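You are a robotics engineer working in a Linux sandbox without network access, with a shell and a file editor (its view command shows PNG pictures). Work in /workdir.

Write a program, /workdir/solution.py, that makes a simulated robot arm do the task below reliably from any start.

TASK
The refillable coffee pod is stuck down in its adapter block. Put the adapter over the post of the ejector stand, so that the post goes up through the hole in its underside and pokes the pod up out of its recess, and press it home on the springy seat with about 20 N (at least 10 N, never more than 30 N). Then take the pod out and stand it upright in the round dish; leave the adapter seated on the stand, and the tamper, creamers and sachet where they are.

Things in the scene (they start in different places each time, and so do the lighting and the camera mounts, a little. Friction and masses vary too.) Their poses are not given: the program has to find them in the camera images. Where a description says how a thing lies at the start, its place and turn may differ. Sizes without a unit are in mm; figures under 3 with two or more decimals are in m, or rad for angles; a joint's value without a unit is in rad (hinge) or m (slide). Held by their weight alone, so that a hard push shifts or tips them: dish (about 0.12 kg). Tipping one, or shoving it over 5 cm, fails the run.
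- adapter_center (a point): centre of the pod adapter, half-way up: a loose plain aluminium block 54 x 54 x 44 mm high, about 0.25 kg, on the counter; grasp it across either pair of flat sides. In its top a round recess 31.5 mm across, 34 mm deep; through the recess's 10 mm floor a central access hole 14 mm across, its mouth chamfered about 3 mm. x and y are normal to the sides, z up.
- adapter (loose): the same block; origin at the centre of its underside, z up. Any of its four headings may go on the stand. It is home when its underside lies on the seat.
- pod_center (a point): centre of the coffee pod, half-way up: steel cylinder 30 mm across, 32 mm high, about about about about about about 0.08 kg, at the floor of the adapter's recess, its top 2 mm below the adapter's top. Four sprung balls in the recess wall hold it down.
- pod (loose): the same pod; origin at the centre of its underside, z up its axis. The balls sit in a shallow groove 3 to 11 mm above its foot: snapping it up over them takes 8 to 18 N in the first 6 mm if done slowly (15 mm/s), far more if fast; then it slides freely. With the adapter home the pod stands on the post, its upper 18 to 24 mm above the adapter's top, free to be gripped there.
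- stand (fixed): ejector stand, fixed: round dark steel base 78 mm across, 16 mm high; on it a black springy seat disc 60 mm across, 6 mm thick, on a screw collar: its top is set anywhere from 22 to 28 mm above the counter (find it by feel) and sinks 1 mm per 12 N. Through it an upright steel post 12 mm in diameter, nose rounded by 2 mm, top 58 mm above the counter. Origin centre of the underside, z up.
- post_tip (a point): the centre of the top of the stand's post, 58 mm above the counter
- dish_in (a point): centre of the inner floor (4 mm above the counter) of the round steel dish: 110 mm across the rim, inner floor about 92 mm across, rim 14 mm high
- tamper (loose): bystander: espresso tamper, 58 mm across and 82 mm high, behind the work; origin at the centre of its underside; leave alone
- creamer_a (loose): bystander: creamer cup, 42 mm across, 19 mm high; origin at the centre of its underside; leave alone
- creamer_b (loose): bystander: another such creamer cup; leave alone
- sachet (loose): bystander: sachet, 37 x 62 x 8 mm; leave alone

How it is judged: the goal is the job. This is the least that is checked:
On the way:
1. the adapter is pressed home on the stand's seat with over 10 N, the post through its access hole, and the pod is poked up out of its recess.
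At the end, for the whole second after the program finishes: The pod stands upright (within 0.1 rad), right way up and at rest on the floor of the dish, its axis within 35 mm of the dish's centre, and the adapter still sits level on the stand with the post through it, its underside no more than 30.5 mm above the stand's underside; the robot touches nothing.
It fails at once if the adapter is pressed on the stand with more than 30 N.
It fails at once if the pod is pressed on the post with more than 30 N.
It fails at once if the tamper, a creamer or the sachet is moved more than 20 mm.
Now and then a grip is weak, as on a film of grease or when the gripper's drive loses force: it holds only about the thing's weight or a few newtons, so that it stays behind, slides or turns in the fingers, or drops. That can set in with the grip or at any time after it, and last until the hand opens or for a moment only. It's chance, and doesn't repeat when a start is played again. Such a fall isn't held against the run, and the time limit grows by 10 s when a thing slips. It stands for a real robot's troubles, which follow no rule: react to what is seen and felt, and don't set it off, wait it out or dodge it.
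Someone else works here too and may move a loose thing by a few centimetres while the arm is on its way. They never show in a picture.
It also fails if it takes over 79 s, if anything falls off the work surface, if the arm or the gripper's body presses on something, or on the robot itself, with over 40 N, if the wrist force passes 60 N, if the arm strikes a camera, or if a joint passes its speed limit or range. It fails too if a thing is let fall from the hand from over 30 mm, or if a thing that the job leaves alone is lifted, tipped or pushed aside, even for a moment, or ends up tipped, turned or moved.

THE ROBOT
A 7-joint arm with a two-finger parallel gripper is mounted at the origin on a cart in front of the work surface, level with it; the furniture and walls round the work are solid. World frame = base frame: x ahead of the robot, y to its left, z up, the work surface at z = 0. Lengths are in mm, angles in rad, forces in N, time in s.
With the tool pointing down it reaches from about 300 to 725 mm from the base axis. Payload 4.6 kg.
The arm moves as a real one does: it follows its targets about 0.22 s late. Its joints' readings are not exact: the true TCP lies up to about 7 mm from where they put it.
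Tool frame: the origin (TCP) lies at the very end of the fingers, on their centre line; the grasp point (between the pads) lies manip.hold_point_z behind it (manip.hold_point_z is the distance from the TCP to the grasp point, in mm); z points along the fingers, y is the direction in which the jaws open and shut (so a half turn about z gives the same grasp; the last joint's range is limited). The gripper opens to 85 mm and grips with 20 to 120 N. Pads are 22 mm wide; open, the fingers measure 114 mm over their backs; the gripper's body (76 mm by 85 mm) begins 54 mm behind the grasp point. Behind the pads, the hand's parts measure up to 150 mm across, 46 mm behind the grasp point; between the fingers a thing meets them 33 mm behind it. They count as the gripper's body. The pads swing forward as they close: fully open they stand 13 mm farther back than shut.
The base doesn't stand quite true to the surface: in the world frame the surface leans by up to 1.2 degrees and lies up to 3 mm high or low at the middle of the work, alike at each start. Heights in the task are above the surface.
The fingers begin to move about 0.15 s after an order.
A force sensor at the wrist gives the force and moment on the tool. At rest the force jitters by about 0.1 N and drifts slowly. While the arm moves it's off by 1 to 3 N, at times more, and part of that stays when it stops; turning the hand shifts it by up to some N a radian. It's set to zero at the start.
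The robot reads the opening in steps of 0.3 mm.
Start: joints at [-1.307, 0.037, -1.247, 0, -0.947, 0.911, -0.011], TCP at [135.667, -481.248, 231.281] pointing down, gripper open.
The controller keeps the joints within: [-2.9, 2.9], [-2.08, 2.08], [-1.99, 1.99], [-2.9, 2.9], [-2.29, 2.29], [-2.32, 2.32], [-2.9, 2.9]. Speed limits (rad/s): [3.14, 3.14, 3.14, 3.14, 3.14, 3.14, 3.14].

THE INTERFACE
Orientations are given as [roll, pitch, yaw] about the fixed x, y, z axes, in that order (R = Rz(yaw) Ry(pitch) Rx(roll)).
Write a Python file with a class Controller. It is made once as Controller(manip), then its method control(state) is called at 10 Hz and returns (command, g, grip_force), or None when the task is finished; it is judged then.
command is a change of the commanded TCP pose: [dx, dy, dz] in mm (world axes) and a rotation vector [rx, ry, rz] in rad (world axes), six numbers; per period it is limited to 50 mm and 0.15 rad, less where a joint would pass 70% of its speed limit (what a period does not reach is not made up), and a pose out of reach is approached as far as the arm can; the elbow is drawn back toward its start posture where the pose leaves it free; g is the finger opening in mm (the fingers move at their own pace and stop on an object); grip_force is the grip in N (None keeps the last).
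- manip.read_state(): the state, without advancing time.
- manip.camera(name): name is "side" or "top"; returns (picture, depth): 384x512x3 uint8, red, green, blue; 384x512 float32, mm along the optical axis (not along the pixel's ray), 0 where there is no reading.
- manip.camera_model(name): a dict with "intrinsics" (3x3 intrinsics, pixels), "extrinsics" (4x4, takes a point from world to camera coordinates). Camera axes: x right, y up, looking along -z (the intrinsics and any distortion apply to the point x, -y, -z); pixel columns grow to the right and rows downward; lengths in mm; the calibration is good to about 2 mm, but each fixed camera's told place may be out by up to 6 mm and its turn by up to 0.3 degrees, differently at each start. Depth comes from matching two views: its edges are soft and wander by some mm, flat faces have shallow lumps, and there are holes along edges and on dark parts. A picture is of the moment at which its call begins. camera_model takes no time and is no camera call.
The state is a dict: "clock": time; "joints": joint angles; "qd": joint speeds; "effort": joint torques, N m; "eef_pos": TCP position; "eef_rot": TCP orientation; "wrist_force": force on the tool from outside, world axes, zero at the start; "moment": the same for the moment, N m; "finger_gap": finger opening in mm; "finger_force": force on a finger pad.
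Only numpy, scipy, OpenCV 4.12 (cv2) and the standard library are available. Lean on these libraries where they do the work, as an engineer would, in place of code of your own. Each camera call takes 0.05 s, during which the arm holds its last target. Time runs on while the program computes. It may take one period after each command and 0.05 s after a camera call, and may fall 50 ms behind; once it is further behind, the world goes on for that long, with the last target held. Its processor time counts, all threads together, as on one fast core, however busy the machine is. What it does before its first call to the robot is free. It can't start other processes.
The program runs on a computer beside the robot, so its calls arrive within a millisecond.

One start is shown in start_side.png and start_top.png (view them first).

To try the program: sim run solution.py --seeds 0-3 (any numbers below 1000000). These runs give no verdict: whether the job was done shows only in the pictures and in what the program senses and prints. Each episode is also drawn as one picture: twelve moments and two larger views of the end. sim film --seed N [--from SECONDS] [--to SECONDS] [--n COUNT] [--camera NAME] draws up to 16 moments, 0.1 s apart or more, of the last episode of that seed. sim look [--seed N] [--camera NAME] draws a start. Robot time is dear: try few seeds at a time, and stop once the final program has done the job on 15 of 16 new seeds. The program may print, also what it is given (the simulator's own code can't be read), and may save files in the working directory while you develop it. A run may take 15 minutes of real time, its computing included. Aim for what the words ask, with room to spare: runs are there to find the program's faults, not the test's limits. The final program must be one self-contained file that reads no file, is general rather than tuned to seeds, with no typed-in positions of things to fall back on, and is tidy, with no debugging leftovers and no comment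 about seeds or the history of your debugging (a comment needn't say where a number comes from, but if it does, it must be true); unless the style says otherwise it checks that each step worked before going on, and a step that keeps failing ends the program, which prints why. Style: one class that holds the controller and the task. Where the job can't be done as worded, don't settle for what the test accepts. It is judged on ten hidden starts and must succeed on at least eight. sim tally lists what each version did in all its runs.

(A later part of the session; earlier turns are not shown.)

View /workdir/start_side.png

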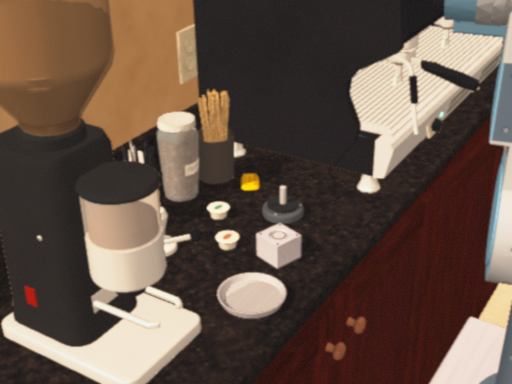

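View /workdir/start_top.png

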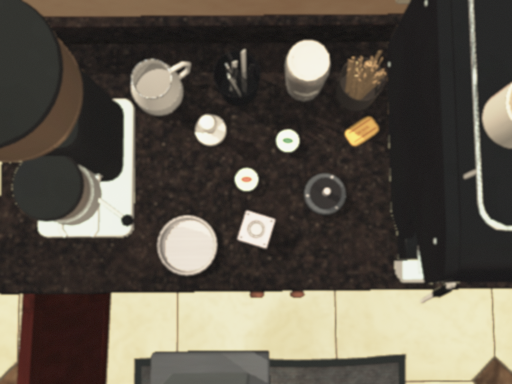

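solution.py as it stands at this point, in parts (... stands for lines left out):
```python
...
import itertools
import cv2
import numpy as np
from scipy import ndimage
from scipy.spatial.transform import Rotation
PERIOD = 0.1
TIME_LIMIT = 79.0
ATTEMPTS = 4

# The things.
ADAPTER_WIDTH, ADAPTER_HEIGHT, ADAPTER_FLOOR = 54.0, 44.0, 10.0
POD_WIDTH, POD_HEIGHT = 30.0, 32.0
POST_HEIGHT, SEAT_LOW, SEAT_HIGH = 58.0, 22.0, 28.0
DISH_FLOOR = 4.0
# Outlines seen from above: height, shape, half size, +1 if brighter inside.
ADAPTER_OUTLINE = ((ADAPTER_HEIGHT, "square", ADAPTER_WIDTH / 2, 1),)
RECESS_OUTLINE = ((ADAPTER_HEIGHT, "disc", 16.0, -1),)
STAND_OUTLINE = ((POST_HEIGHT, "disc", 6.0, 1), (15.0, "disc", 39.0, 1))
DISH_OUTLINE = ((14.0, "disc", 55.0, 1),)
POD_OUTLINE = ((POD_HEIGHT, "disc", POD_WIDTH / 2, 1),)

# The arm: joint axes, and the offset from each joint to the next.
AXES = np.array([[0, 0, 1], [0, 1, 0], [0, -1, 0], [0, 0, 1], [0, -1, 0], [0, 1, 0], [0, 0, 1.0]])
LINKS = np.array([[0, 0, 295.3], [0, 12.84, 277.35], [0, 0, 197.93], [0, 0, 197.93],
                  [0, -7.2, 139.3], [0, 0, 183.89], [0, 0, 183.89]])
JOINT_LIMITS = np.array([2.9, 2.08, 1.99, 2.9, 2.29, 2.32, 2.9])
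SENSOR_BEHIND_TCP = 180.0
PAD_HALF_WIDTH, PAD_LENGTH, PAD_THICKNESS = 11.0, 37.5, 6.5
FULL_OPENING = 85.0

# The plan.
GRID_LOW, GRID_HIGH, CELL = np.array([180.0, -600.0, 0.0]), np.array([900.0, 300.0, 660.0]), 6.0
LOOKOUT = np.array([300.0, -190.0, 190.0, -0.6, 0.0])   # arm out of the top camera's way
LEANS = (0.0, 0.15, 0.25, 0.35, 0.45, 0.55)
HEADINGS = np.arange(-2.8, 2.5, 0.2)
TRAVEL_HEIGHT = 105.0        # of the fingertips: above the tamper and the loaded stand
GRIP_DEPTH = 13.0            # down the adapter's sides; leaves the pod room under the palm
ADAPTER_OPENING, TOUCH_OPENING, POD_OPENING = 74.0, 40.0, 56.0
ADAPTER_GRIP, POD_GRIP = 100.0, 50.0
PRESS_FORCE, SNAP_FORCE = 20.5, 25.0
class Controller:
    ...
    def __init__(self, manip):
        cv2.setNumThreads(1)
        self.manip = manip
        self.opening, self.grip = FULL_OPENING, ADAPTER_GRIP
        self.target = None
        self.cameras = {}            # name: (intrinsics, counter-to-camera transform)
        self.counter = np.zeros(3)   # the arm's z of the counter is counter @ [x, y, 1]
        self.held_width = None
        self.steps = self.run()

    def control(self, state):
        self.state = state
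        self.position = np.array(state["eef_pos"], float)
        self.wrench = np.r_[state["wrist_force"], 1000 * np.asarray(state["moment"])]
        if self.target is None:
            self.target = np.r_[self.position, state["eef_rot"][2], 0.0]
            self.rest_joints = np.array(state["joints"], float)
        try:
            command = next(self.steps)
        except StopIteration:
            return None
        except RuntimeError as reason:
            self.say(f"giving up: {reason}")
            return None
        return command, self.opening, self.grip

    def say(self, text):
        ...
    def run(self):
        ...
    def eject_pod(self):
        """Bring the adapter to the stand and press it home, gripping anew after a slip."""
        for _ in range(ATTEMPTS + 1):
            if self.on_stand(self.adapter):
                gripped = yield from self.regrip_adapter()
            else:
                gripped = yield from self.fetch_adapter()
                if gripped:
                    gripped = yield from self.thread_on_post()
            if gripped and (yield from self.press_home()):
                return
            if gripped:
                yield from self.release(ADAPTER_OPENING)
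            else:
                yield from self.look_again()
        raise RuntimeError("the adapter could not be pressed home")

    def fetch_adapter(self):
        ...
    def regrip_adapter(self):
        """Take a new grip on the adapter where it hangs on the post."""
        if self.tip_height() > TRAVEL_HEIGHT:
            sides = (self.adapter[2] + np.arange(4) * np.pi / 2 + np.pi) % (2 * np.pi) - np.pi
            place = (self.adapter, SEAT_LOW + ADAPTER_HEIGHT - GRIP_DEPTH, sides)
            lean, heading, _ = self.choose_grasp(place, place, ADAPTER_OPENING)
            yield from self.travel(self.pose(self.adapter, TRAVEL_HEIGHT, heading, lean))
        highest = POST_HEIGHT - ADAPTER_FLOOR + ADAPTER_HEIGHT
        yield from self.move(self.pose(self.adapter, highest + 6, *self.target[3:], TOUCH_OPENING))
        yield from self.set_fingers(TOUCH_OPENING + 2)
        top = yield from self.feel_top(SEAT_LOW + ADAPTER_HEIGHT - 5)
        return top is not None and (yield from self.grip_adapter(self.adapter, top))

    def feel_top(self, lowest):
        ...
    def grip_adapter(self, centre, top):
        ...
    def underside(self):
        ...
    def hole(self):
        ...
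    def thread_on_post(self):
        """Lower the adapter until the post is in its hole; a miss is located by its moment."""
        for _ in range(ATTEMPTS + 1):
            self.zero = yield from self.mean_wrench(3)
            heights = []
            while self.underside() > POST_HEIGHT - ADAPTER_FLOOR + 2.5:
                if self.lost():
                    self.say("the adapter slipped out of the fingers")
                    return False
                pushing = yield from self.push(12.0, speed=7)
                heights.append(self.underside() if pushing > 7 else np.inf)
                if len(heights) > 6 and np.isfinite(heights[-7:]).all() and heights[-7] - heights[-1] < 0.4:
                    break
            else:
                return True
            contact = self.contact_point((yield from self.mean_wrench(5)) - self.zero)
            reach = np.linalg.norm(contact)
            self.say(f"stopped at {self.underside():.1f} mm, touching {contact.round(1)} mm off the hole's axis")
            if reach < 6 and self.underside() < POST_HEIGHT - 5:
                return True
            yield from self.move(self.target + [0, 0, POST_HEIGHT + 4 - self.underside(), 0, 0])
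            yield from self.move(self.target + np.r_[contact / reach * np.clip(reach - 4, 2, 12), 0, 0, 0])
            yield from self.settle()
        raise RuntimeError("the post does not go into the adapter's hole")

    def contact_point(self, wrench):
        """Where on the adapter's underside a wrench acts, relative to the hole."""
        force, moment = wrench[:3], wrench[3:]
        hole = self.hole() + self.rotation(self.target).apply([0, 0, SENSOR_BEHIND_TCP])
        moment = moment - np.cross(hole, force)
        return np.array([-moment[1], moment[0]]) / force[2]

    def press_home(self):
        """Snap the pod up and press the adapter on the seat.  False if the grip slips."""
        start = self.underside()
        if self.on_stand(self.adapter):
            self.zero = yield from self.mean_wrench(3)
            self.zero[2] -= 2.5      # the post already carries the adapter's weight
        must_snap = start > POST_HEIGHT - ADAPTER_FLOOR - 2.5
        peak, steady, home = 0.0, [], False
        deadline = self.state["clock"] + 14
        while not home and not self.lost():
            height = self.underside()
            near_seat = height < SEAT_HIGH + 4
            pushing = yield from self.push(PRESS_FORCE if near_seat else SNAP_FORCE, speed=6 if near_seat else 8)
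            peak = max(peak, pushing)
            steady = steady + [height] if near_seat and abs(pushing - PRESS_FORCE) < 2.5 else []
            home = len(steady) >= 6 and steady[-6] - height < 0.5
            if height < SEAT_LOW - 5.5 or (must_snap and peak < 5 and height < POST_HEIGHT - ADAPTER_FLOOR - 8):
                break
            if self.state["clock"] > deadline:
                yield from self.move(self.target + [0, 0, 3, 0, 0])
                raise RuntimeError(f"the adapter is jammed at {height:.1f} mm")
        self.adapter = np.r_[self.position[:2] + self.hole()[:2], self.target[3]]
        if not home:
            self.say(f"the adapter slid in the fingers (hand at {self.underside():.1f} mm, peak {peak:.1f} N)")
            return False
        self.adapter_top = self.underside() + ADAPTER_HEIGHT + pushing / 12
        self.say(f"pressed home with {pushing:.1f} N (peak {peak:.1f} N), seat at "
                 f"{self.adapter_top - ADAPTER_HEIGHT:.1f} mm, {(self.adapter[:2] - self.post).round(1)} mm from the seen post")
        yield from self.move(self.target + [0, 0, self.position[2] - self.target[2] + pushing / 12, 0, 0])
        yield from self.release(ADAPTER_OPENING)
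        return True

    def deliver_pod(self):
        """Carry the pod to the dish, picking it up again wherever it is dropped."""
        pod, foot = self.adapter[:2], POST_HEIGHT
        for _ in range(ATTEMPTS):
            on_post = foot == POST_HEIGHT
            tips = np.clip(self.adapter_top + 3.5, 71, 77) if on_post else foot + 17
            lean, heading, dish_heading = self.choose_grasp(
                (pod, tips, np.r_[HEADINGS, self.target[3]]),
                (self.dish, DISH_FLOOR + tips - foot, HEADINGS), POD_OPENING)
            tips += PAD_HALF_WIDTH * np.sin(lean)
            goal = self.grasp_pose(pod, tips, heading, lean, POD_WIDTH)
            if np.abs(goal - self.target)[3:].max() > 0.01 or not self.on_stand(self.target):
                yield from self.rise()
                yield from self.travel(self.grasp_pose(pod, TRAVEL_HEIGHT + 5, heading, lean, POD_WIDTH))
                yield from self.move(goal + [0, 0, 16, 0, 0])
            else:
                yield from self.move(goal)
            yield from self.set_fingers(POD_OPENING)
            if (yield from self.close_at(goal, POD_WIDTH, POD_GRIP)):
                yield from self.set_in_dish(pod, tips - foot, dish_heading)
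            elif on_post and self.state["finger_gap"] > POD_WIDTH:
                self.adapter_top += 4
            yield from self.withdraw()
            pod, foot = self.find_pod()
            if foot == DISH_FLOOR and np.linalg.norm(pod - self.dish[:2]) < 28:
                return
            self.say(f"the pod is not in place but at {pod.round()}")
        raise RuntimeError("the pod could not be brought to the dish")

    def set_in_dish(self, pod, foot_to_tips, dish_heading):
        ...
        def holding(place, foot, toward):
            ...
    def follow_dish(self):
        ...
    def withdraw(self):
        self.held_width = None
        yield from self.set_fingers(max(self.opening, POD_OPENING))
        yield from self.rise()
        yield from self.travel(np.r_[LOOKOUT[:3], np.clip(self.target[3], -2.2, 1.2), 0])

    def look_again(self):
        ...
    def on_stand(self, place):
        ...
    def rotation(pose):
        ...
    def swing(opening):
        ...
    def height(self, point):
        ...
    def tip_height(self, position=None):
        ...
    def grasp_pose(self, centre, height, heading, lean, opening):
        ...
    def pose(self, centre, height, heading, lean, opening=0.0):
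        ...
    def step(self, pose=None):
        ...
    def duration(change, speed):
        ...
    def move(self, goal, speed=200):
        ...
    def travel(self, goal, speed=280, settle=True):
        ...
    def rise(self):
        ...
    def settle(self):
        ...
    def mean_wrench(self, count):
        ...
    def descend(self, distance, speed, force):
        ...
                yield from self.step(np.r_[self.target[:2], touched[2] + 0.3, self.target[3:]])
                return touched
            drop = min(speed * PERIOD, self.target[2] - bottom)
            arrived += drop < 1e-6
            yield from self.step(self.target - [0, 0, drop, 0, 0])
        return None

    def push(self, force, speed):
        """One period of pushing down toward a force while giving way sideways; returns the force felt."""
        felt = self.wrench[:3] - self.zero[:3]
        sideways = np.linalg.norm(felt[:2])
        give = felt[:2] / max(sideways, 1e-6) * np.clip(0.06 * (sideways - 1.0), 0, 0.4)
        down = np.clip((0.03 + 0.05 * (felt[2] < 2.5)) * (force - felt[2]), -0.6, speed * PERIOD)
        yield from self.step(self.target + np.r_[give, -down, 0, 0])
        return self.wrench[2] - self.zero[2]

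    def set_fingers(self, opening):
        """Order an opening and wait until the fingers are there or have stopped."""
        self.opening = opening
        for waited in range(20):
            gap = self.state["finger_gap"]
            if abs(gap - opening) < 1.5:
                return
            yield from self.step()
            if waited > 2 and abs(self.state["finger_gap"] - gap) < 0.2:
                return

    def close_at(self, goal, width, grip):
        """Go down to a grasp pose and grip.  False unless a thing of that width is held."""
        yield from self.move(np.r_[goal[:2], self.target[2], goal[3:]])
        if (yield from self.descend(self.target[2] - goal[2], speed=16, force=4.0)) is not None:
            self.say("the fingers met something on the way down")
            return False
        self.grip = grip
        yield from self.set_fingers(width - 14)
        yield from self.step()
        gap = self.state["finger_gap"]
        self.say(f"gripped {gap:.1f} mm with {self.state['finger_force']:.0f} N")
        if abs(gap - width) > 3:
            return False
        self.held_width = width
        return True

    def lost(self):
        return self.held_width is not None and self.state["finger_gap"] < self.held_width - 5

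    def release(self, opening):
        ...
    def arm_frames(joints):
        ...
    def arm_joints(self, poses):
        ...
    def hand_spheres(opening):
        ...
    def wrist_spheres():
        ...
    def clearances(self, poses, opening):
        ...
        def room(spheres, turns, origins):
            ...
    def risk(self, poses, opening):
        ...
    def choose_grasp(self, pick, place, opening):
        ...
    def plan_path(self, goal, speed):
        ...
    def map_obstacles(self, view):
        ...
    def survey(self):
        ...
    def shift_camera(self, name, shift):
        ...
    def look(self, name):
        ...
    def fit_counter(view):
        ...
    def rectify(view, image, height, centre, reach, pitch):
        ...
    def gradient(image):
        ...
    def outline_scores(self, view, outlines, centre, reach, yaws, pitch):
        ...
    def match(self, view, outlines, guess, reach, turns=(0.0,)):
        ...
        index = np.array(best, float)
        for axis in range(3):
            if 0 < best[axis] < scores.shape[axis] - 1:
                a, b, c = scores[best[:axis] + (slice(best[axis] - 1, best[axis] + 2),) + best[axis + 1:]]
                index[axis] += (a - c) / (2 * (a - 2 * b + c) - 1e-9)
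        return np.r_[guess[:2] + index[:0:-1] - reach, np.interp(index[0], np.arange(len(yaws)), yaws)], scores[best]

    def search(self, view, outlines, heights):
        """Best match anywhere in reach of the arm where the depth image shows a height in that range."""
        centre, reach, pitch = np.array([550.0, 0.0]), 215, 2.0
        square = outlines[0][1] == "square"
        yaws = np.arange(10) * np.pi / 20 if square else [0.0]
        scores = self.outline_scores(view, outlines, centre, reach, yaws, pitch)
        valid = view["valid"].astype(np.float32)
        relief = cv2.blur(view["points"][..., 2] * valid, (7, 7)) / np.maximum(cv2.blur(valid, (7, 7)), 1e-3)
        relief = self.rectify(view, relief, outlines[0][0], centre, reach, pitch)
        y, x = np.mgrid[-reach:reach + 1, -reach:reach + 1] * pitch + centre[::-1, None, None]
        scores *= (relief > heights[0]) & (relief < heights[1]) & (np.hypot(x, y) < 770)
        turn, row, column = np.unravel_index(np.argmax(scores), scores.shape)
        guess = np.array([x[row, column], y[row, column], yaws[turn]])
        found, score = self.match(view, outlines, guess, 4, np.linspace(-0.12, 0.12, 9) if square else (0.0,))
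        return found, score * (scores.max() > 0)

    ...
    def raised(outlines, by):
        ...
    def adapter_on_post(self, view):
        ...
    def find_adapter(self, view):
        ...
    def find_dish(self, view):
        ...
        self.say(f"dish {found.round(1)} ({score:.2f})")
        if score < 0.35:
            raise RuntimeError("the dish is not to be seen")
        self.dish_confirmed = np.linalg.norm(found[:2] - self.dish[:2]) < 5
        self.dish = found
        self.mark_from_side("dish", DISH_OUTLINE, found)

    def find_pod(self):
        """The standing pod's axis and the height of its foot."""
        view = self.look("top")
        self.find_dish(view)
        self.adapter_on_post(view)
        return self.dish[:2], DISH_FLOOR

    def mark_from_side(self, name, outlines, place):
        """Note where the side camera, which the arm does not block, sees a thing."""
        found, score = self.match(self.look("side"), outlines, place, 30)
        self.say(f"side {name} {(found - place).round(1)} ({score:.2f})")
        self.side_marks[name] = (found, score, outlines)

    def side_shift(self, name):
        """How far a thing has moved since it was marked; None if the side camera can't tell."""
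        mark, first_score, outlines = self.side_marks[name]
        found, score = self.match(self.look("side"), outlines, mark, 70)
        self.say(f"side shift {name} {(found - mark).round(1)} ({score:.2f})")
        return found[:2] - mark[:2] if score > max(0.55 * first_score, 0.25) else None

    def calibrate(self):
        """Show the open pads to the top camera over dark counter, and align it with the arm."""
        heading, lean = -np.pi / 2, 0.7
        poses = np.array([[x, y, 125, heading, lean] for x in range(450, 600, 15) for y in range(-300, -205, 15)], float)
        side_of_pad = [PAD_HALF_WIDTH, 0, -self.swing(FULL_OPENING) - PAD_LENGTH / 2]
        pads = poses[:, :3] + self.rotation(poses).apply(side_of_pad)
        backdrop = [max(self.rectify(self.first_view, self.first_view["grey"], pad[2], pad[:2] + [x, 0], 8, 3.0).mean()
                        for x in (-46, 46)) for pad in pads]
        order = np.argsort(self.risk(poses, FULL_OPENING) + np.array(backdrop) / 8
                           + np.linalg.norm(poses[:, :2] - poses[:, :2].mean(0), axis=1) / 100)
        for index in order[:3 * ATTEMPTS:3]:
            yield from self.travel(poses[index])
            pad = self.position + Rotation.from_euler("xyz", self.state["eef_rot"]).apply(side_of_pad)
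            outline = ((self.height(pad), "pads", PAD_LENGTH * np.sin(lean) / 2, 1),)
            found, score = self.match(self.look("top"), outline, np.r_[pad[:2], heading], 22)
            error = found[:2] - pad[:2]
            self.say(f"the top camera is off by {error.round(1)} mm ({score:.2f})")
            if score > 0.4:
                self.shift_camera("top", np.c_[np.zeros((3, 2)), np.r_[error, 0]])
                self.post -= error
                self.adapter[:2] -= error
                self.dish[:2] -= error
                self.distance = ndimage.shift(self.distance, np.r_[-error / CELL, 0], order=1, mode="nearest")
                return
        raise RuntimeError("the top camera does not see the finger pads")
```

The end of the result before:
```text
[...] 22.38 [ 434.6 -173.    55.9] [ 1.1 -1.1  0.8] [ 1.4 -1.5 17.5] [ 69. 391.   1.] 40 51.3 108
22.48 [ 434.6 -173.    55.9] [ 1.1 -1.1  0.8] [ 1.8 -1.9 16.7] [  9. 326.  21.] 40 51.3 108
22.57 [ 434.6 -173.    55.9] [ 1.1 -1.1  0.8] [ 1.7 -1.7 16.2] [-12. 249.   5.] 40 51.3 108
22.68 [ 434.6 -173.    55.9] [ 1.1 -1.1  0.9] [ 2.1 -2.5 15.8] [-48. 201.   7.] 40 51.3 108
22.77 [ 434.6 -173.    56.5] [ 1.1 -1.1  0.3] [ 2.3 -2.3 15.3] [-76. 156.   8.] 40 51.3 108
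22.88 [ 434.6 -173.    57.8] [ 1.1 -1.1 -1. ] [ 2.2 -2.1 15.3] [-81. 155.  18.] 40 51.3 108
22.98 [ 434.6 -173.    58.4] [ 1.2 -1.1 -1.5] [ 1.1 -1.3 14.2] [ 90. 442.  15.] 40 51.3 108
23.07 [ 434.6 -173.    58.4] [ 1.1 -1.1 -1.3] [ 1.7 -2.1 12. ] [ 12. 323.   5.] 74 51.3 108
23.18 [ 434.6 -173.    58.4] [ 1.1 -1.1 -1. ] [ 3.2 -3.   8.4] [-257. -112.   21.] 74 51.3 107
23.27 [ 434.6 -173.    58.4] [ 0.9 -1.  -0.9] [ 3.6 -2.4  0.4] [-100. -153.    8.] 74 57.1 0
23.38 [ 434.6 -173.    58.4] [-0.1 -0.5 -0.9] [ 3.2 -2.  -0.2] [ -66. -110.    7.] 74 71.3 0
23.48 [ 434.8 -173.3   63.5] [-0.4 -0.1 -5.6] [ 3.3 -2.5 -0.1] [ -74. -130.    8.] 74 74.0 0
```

```bash
cd /workdir; cat > pv.py <<'E'
import pickle,sys,numpy as np,cv2
from solution import Controller as C
rows=[]
for f in sys.argv[1:]:
    log,pics,o=pickle.load(open(f,'rb'));L=[]
    for n in('top','side'):
      v=[p for t,m,p in pics if m==n][-1]
      for c,h in((o['dish'],36),(o['post'],70)):
        g=C.rectify(v,v['grey'],h,c,140,.5);L.append(cv2.cvtColor(np.clip(g,0,255).astype('u1'),8))
        if n=='top':
          g=C.rectify(v,v['points'][...,2]*v['valid'],h,c,140,.5);L.append(cv2.applyColorMap(np.clip(g*3+20,0,255).astype('u1'),cv2.COLORMAP_TURBO))
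    rows.append(np.hstack(L))
cv2.imwrite('A.png',np.vstack(rows))
E
python3 pv.py d/r*.pkl
```

View /workdir/A.png

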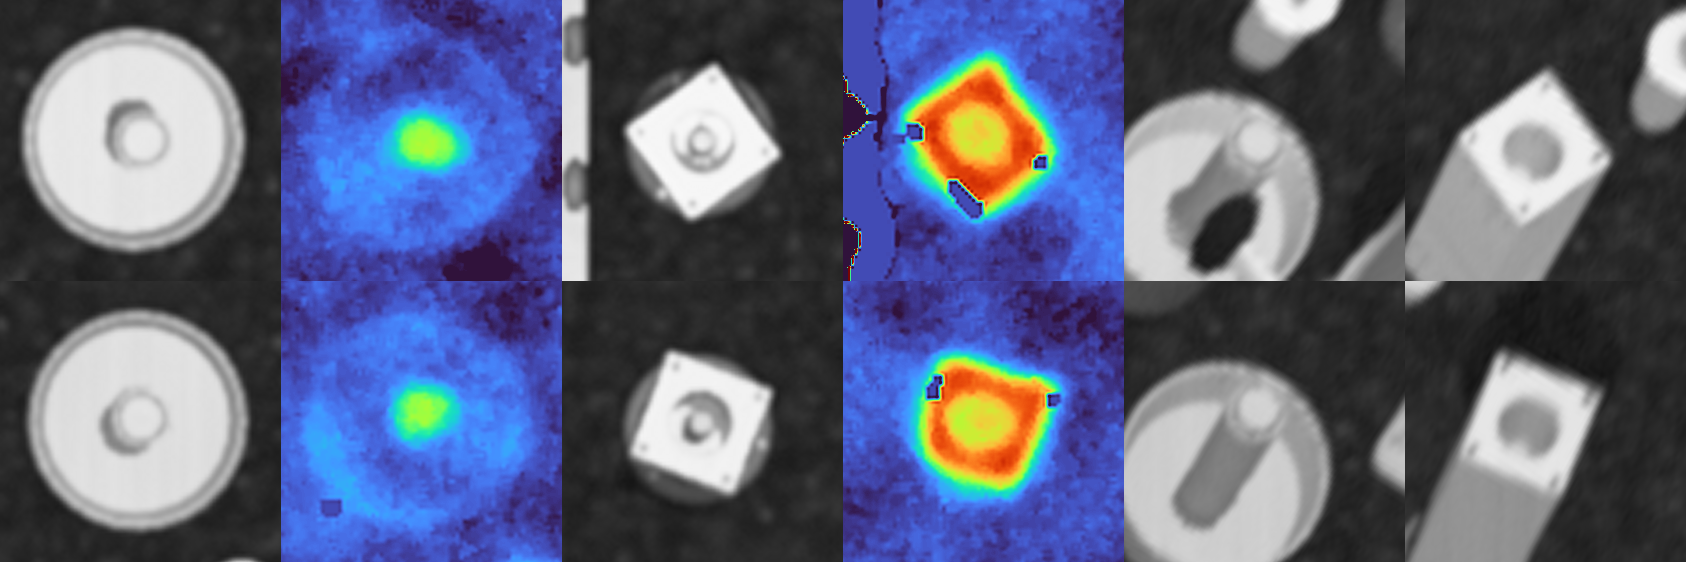

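```bash
cd /workdir; python3 - <<'E'
s=open('solution.py').read()
def between(a,b,new):
    global s
    i=s.index(a);j=s.index(b,i);s=s[:i]+new+s[j:]
def rep(a,b):
    global s
    assert s.count(a)==1,(a,s.count(a));s=s.replace(a,b)
rep('''POD_OUTLINE = ((POD_HEIGHT, "disc", POD_WIDTH / 2, 1),)''','''POD_OUTLINE = ((POD_HEIGHT, "disc", POD_WIDTH / 2, 1),)
LID_OUTLINE = ((POD_HEIGHT, "disc", 10.5, 1),)''')
rep('''SENSOR_BEHIND_TCP = 180.0
''','''SENSOR_BEHIND_TCP = 180.0
STIFFNESS = 15.0             # N/mm, typical of the arm pushing down on a solid thing
STILL_TO_COME = np.array([1.0, 1.0, 0.7, 0.4, 0.2, 0.1])   # of a command, by its age in periods
''')
rep('''DISH_FLOOR = 4.0
''','''DISH_FLOOR = 4.0
LOADED_ADAPTER_WEIGHT, SEAT_STIFFNESS = 3.2, 12.0
''')
rep('''        self.held_width = None
        self.steps''','''        self.held_width = None
        self.descents = np.zeros(len(STILL_TO_COME))   # the latest downward commands, newest first
        self.steps''')
rep('''            return None
        return command,''','''            return None
        self.descents = np.r_[-command[2], self.descents[:-1]]
        return command,''')
between("    def push(","    def set_fingers",'''    def push(self, force, speed):
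        """One period of pushing down toward a force while giving way sideways; returns the force felt.

        In contact, the travel that is ordered but not yet made counts as force to come.
        """
        felt = self.wrench[:3] - self.zero[:3]
        sideways = np.linalg.norm(felt[:2])
        give = felt[:2] / max(sideways, 1e-6) * np.clip(0.05 * (sideways - 1.0), 0, 0.3)
        down = speed * PERIOD
        if felt[2] > 3.5:
            coming = felt[2] + STIFFNESS * STILL_TO_COME @ self.descents
            down = min(down, (0.9 if coming > force + 3 else 0.6) * (force - coming) / STIFFNESS)
        yield from self.step(self.target + np.r_[give, -down, 0, 0])
        return self.wrench[2] - self.zero[2]

''')
rep("            if reach < 6 and self.underside() < POST_HEIGHT - 5:","            if reach < 5.5:")
between("    def press_home(","    def deliver_pod",'''    def press_home(self):
        """Snap the pod up and press the adapter on the seat.  False if it needs a new grip."""
        snap_height = POST_HEIGHT - ADAPTER_FLOOR
        must_snap = self.underside() > snap_height - 1.5
        forces, heights = [], []
        home = False
        while not home and not self.lost():
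            near_seat = self.underside() < SEAT_HIGH + 5
            forces.append((yield from (self.push(PRESS_FORCE, speed=3.2) if near_seat else self.push(SNAP_FORCE, speed=8))))
            heights.append(self.underside())
            still = len(heights) > 10 and heights[-6] - heights[-1] < 0.3
            home = near_seat and still and np.abs(np.array(forces[-5:]) - PRESS_FORCE).max() < 2.5
            too_low = heights[-1] < SEAT_LOW - 5
            no_snap = must_snap and max(forces) < 5.5 and heights[-1] < snap_height - 8
            stuck = len(heights) > 30 and heights[-30] - heights[-1] < 0.4
            if too_low or no_snap or stuck:
                break
        self.adapter = np.r_[self.position[:2] + self.hole()[:2], self.target[3]]
        height, force = self.underside(), self.wrench[2] - self.zero[2]
        self.adapter_top = height + ADAPTER_HEIGHT + force / SEAT_STIFFNESS
        yield from self.move(np.r_[self.position + [0, 0, force / SEAT_STIFFNESS], self.target[3:]])
        if home:
            self.say(f"pressed home with {force:.1f} N (peak {max(forces):.1f} N) at {height:.1f} mm {(self.adapter[:2] - self.post).round(1)}")
        elif height > snap_height + 5:
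            raise RuntimeError("the adapter is stuck on top of the post")
        else:
            self.say(f"not home: {force:.1f} N with the hand set for {height:.1f} mm; gripping anew")
        yield from self.release(ADAPTER_OPENING)
        return home

''')
rep('''            if gripped:
                yield from self.release(ADAPTER_OPENING)
            else:
                yield''','''            if not gripped:
                yield''')
rep('''        return top is not None and (yield from self.grip_adapter(self.adapter, top))
''','''        if top is None or not (yield from self.grip_adapter(self.adapter, top)):
            return False
        self.zero[2] -= LOADED_ADAPTER_WEIGHT    # which the stand carried when the zero was taken
        return True
''')
rep('''        self.grip = grip
        yield from self.set_fingers(width - 14)
''','''        self.zero, self.grip = self.wrench, grip
        yield from self.set_fingers(width - 14)
''')
rep("        if abs(gap - width) > 3:","        if not width - 5 < gap < width + 2:")
rep("self.held_width - 5","self.held_width - 6")
between("    def side_shift(","    def calibrate",'''    def side_shift(self, name):
        """How far a thing has moved since it was marked; None if the side camera can't tell."""
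        mark, first_score, outlines = self.side_marks[name]
        found, score = self.match(self.look("side"), outlines, mark, 70)
        self.say(f"side shift {name} {(found - mark).round(1)} ({score:.2f})")
        shift = found[:2] - mark[:2]
        return shift if score > (0.18 if np.linalg.norm(shift) < 4 else 0.6 * first_score) else None

''')
rep('''        valid = view["valid"].astype(np.float32)
        relief = cv2.blur(view["points"][..., 2] * valid, (7, 7)) / np.maximum(cv2.blur(valid, (7, 7)), 1e-3)
        relief = self.rectify(view, relief, outlines[0][0], centre, reach, pitch)
''','''        relief = self.relief(view, outlines[0][0], centre, reach, pitch)
''')
rep('''    def search(self''','''    def relief(self, view, height, centre, reach, pitch):
        """Smoothed heights from the depth image, as a map like that of rectify."""
        valid = view["valid"].astype(np.float32)
        heights = cv2.blur(view["points"][..., 2] * valid, (7, 7)) / np.maximum(cv2.blur(valid, (7, 7)), 1e-3)
        return self.rectify(view, heights, height, centre, reach, pitch)

    def search(self''')
between("    def find_pod(","    def mark_from_side",'''    def find_pod(self):
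        """The standing pod's axis and the height of its foot: on the post, in the dish or on the counter."""
        view = self.look("top")
        self.find_dish(view)
        adapter = self.adapter_on_post(view)
        if adapter is None:
            raise RuntimeError("the adapter is no longer on the stand")
        over_post = self.relief(view, POST_HEIGHT + POD_HEIGHT, self.post, 3, 1.0).mean()
        self.say(f"over post {over_post:.0f}")
        if over_post > SEAT_HIGH + ADAPTER_HEIGHT:
            return self.adapter[:2], POST_HEIGHT
        relief = self.relief(view, DISH_FLOOR + POD_HEIGHT, self.dish, 42, 1.0)
        y, x = np.mgrid[-42:43, -42:43]
        bump = (relief > 19) & (np.hypot(x, y) < 42)
        if bump.sum() > 150:
            foot, guess = DISH_FLOOR, self.dish + [x[bump].mean(), y[bump].mean(), 0]
        else:
            foot, (guess, score) = 0.0, self.search(view, POD_OUTLINE + LID_OUTLINE, (17, 42))
            self.say(f"counter {guess} {score:.2f}")
            if score < 0.3:
                raise RuntimeError("the pod is not to be seen standing anywhere")
        pod, lid = self.match(view, self.raised(LID_OUTLINE, foot), guess, 9 if foot else 2)
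        self.say(f"pod {(pod-self.dish).round(1)} bump {bump.sum()} lid {lid:.2f}")
        if lid < 0.2:
            raise RuntimeError("the pod has fallen over")
        return pod[:2], foot

''')
open('solution.py','w').write(s)
E
cat solution.py tail.py > dev.py; sim run dev.py --seeds 1-6
```

```text
seed 1: ran (39.11 s, 0.46 s of it while the program computed)
  peaks (forces smoothed over 0.04 s; joint_speed as a share of its limit): {'wrist_N': 21.91, 'joint_speed': 0.56}
  printed:
      0.0 s  adapter [ 5.8367e+02 -2.7806e+02  3.8000e-01] (0.67, 0.65)
      0.0 s  side adapter [  3.4 -11.4   0. ] (0.66)
      0.0 s  dish [ 497.9 -119.4    0. ] (0.74)
      0.0 s  side dish [  4.1 -12.    0. ] (0.75)
      0.0 s  post [ 468.4 -255.7] (0.76)
      4.2 s  the top camera is off by [-8.3  8.4] mm (0.69)
      4.2 s  lean 0.25, headings -1.19 and -1.20, risk 0.0
      7.0 s  side shift adapter [-0.4 -0.3  0. ] (0.44)
      8.5 s  adapter top felt at 50.1 mm
     11.9 s  gripped 51.5 mm with 106 N
     26.3 s  pressed home with 18.9 N (peak 18.9 N) at 21.9 mm [-0.4 -0. ]
     26.7 s  lean 0.25, headings -1.20 and -1.20, risk 0.0
     28.7 s  gripped 28.0 mm with 49 N
     29.4 s  side shift dish [-0.  0.  0.] (0.75)
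     31.8 s  side shift dish [-0.1  0.4  0. ] (0.44)
     34.7 s  pod set down -0.2 mm above the expected floor
     37.7 s  dish [ 506.2 -127.8    0. ] (0.75)
     37.7 s  side dish [-4.1 -3.7  0. ] (0.75)
     37.7 s  on post score 0.69
     37.7 s  over post 45
     37.7 s  pod [-0.5 -1.8  0. ] bump 489 lid 0.53
     37.7 s  done: the pod stands in the dish and the adapter sits on the stand
    log 1323648
seed 2: ran (42.05 s, 0.4 s of it while the program computed)
  peaks (forces smoothed over 0.04 s; joint_speed as a share of its limit): {'wrist_N': 29.68, 'joint_speed': 0.55}; upsets: ['dish was moved 19 mm at 3.1 s']
  printed:
      0.0 s  adapter [490.78 -69.13   1.15] (0.64, 0.63)
      0.0 s  side adapter [2. 5. 0.] (0.56)
      0.0 s  dish [ 544.7 -260.4    0. ] (0.72)
      0.0 s  side dish [2.6 4.8 0. ] (0.75)
      0.0 s  post [ 605.  -103.5] (0.74)
      4.2 s  the top camera is off by [0.2 2.6] mm (0.59)
      4.2 s  lean 0.00, headings -1.99 and -2.00, risk 0.0
      7.3 s  side shift adapter [-0.2 -0.2  0. ] (0.33)
      9.1 s  adapter top felt at 48.7 mm
     12.2 s  gripped 51.3 mm with 104 N
     24.6 s  pressed home with 18.6 N (peak 18.6 N) at 27.0 mm [-0.1 -0.1]
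     25.1 s  lean 0.25, headings -1.20 and -1.20, risk 0.0
     31.1 s  gripped 27.8 mm with 48 N
     31.9 s  side shift dish [16.2 -7.7  0. ] (0.57)
     31.9 s  the dish has moved by [16. -8.] mm
     34.5 s  side shift dish [ 0.4 -0.6  0. ] (0.63)
     37.4 s  pod set down 0.9 mm above the expected floor
     40.6 s  dish [ 561.1 -272.1    0. ] (0.73)
     40.6 s  side dish [2.9 7.6 0. ] (0.76)
     40.6 s  on post score 0.67
     40.6 s  over post 47
     40.6 s  pod [-0.8  1.8  0. ] bump 622 lid 0.47
     40.6 s  done: the pod stands in the dish and the adapter sits on the stand
    log 1343896
seed 3: ran (38.84 s, 0.39 s of it while the program computed)
  peaks (forces smoothed over 0.04 s; joint_speed as a share of its limit): {'wrist_N': 26.19, 'joint_speed': 0.56}; upsets: ['dish was moved 25 mm at 2.7 s']
  printed:
      0.0 s  adapter [ 4.9031e+02 -2.5385e+02 -7.0000e-02] (0.63, 0.65)
      0.0 s  side adapter [-2.7  8.8  0. ] (0.68)
      0.0 s  dish [ 505.3 -103.     0. ] (0.70)
      0.0 s  side dish [-2.1  7.8  0. ] (0.77)
      0.0 s  post [572.    2.3] (0.73)
      4.2 s  the top camera is off by [-4.  -3.1] mm (0.68)
      4.2 s  lean 0.15, headings -1.64 and 0.20, risk 0.0
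      6.9 s  side shift adapter [-0.3  2.2  0. ] (0.30)
      8.7 s  adapter top felt at 47.1 mm
     12.0 s  gripped 51.5 mm with 105 N
     26.2 s  pressed home with 18.3 N (peak 20.9 N) at 23.4 mm [ 0.2 -0.1]
     26.6 s  lean 0.15, headings 0.20 and 0.20, risk 0.0
     28.6 s  gripped 28.0 mm with 49 N
     29.3 s  side shift dish [-13.3  22.    0. ] (0.52)
     29.3 s  the dish has moved by [-13.  22.] mm
     31.5 s  side shift dish [ 0.5 -0.2  0. ] (0.53)
     34.4 s  pod set down 0.4 mm above the expected floor
     37.4 s  dish [496.5 -78.4   0. ] (0.69)
     37.4 s  side dish [-5.9  4.6  0. ] (0.76)
     37.4 s  on post score 0.70
     37.4 s  over post 46
     37.4 s  pod [ 1.4 -0.1  0. ] bump 805 lid 0.52
     37.4 s  done: the pod stands in the dish and the adapter sits on the stand
    log 1344635
seed 4: ran (17.52 s, 0.72 s of it while the program computed)
  peaks (forces smoothed over 0.04 s; joint_speed as a share of its limit): {'wrist_N': 23.95, 'joint_speed': 0.51}
  printed:
      0.0 s  adapter [ 660.24 -202.9     0.72] (0.65, 0.60)
      0.0 s  side adapter [2.  5.5 0. ] (0.59)
      0.0 s  dish [ 454.7 -173.2    0. ] (0.73)
      0.0 s  side dish [3.8 2.5 0. ] (0.76)
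      0.0 s  post [528.9 -69.4] (0.74)
      4.0 s  the top camera is off by [-10.1   4. ] mm (0.64)
      4.0 s  lean 0.00, headings -0.85 and -0.80, risk 0.0
      7.1 s  side shift adapter [-0.7  2.2  0. ] (0.36)
      8.7 s  adapter top felt at 49.8 mm
     11.9 s  gripped 53.4 mm with 25 N
     12.4 s  the adapter slipped out of the fingers
     15.7 s  adapter [ 669.9  -207.61    0.71] (0.65, 0.57)
     15.7 s  side adapter [-8.2  9.7  0. ] (0.57)
     15.7 s  dish [ 464.8 -177.2    0. ] (0.73)
     15.7 s  side dish [-6.3  6.4  0. ] (0.76)
     15.7 s  lean 0.00, headings -0.86 and -0.80, risk 0.3
     15.7 s  giving up: there is no free way for the arm
    log 1304749
seed 5: ran (34.66 s, 0.41 s of it while the program computed)
  peaks (forces smoothed over 0.04 s; joint_speed as a share of its limit): {'wrist_N': 20.75, 'joint_speed': 0.52}
  printed:
      0.0 s  adapter [ 528.36 -328.46    0.78] (0.65, 0.57)
      0.0 s  side adapter [-1.  5.  0.] (0.63)
      0.0 s  dish [ 503.3 -188.8    0. ] (0.73)
      0.0 s  side dish [-0.9  4.   0. ] (0.77)
      0.0 s  post [548.1 -24.6] (0.72)
      4.1 s  the top camera is off by [-5.5  2. ] mm (0.63)
      4.1 s  lean 0.55, headings -2.36 and 0.80, risk 0.0
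      6.7 s  side shift adapter [-0.1 -0.4  0. ] (0.49)
      8.7 s  adapter top felt at 46.3 mm
     12.3 s  gripped 51.8 mm with 105 N
     20.6 s  stopped at 58.0 mm, touching [-6.5  2.2] mm off the hole's axis
     23.7 s  stopped at 58.1 mm, touching [6.  3.6] mm off the hole's axis
     26.8 s  stopped at 58.3 mm, touching [-5.7 -1.2] mm off the hole's axis
     30.0 s  stopped at 58.2 mm, touching [3.8 1.4] mm off the hole's axis
     33.4 s  giving up: the adapter is stuck on top of the post
    log 1335308
seed 6: ran (24.21 s, 0.36 s of it while the program computed)
  peaks (forces smoothed over 0.04 s; joint_speed as a share of its limit): {'wrist_N': 23.05, 'joint_speed': 0.66}
  printed:
      0.0 s  adapter [ 429.37 -351.08    0.65] (0.64, 0.57)
      0.0 s  side adapter [0.4 0.7 0. ] (0.56)
      0.0 s  dish [ 493.3 -126.2    0. ] (0.72)
      0.0 s  side dish [ 2.8 -0.1  0. ] (0.74)
      0.0 s  post [659.4 -60.8] (0.72)
      4.1 s  the top camera is off by [-3.7  0.1] mm (0.63)
      4.1 s  lean 0.25, headings -0.92 and -0.40, risk 2.1
      7.4 s  side shift adapter [0.  1.2 0. ] (0.38)
      9.2 s  adapter top felt at 47.2 mm
     12.6 s  gripped 53.4 mm with 24 N
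     19.5 s  stopped at 62.0 mm, touching [-2.8  4.3] mm off the hole's axis
     22.9 s  giving up: the adapter is stuck on top of the post
    log 1344907
seed 1 drawn, picture: /workdir/pics/film_37_1.png
seed 2 drawn, picture: /workdir/pics/film_37_2.png
seed 3 drawn, picture: /workdir/pics/film_37_3.png
seed 4 drawn, picture: /workdir/pics/film_37_4.png
seed 5 drawn, picture: /workdir/pics/film_37_5.png
seed 6 drawn, picture: /workdir/pics/film_37_6.png
6 run
```

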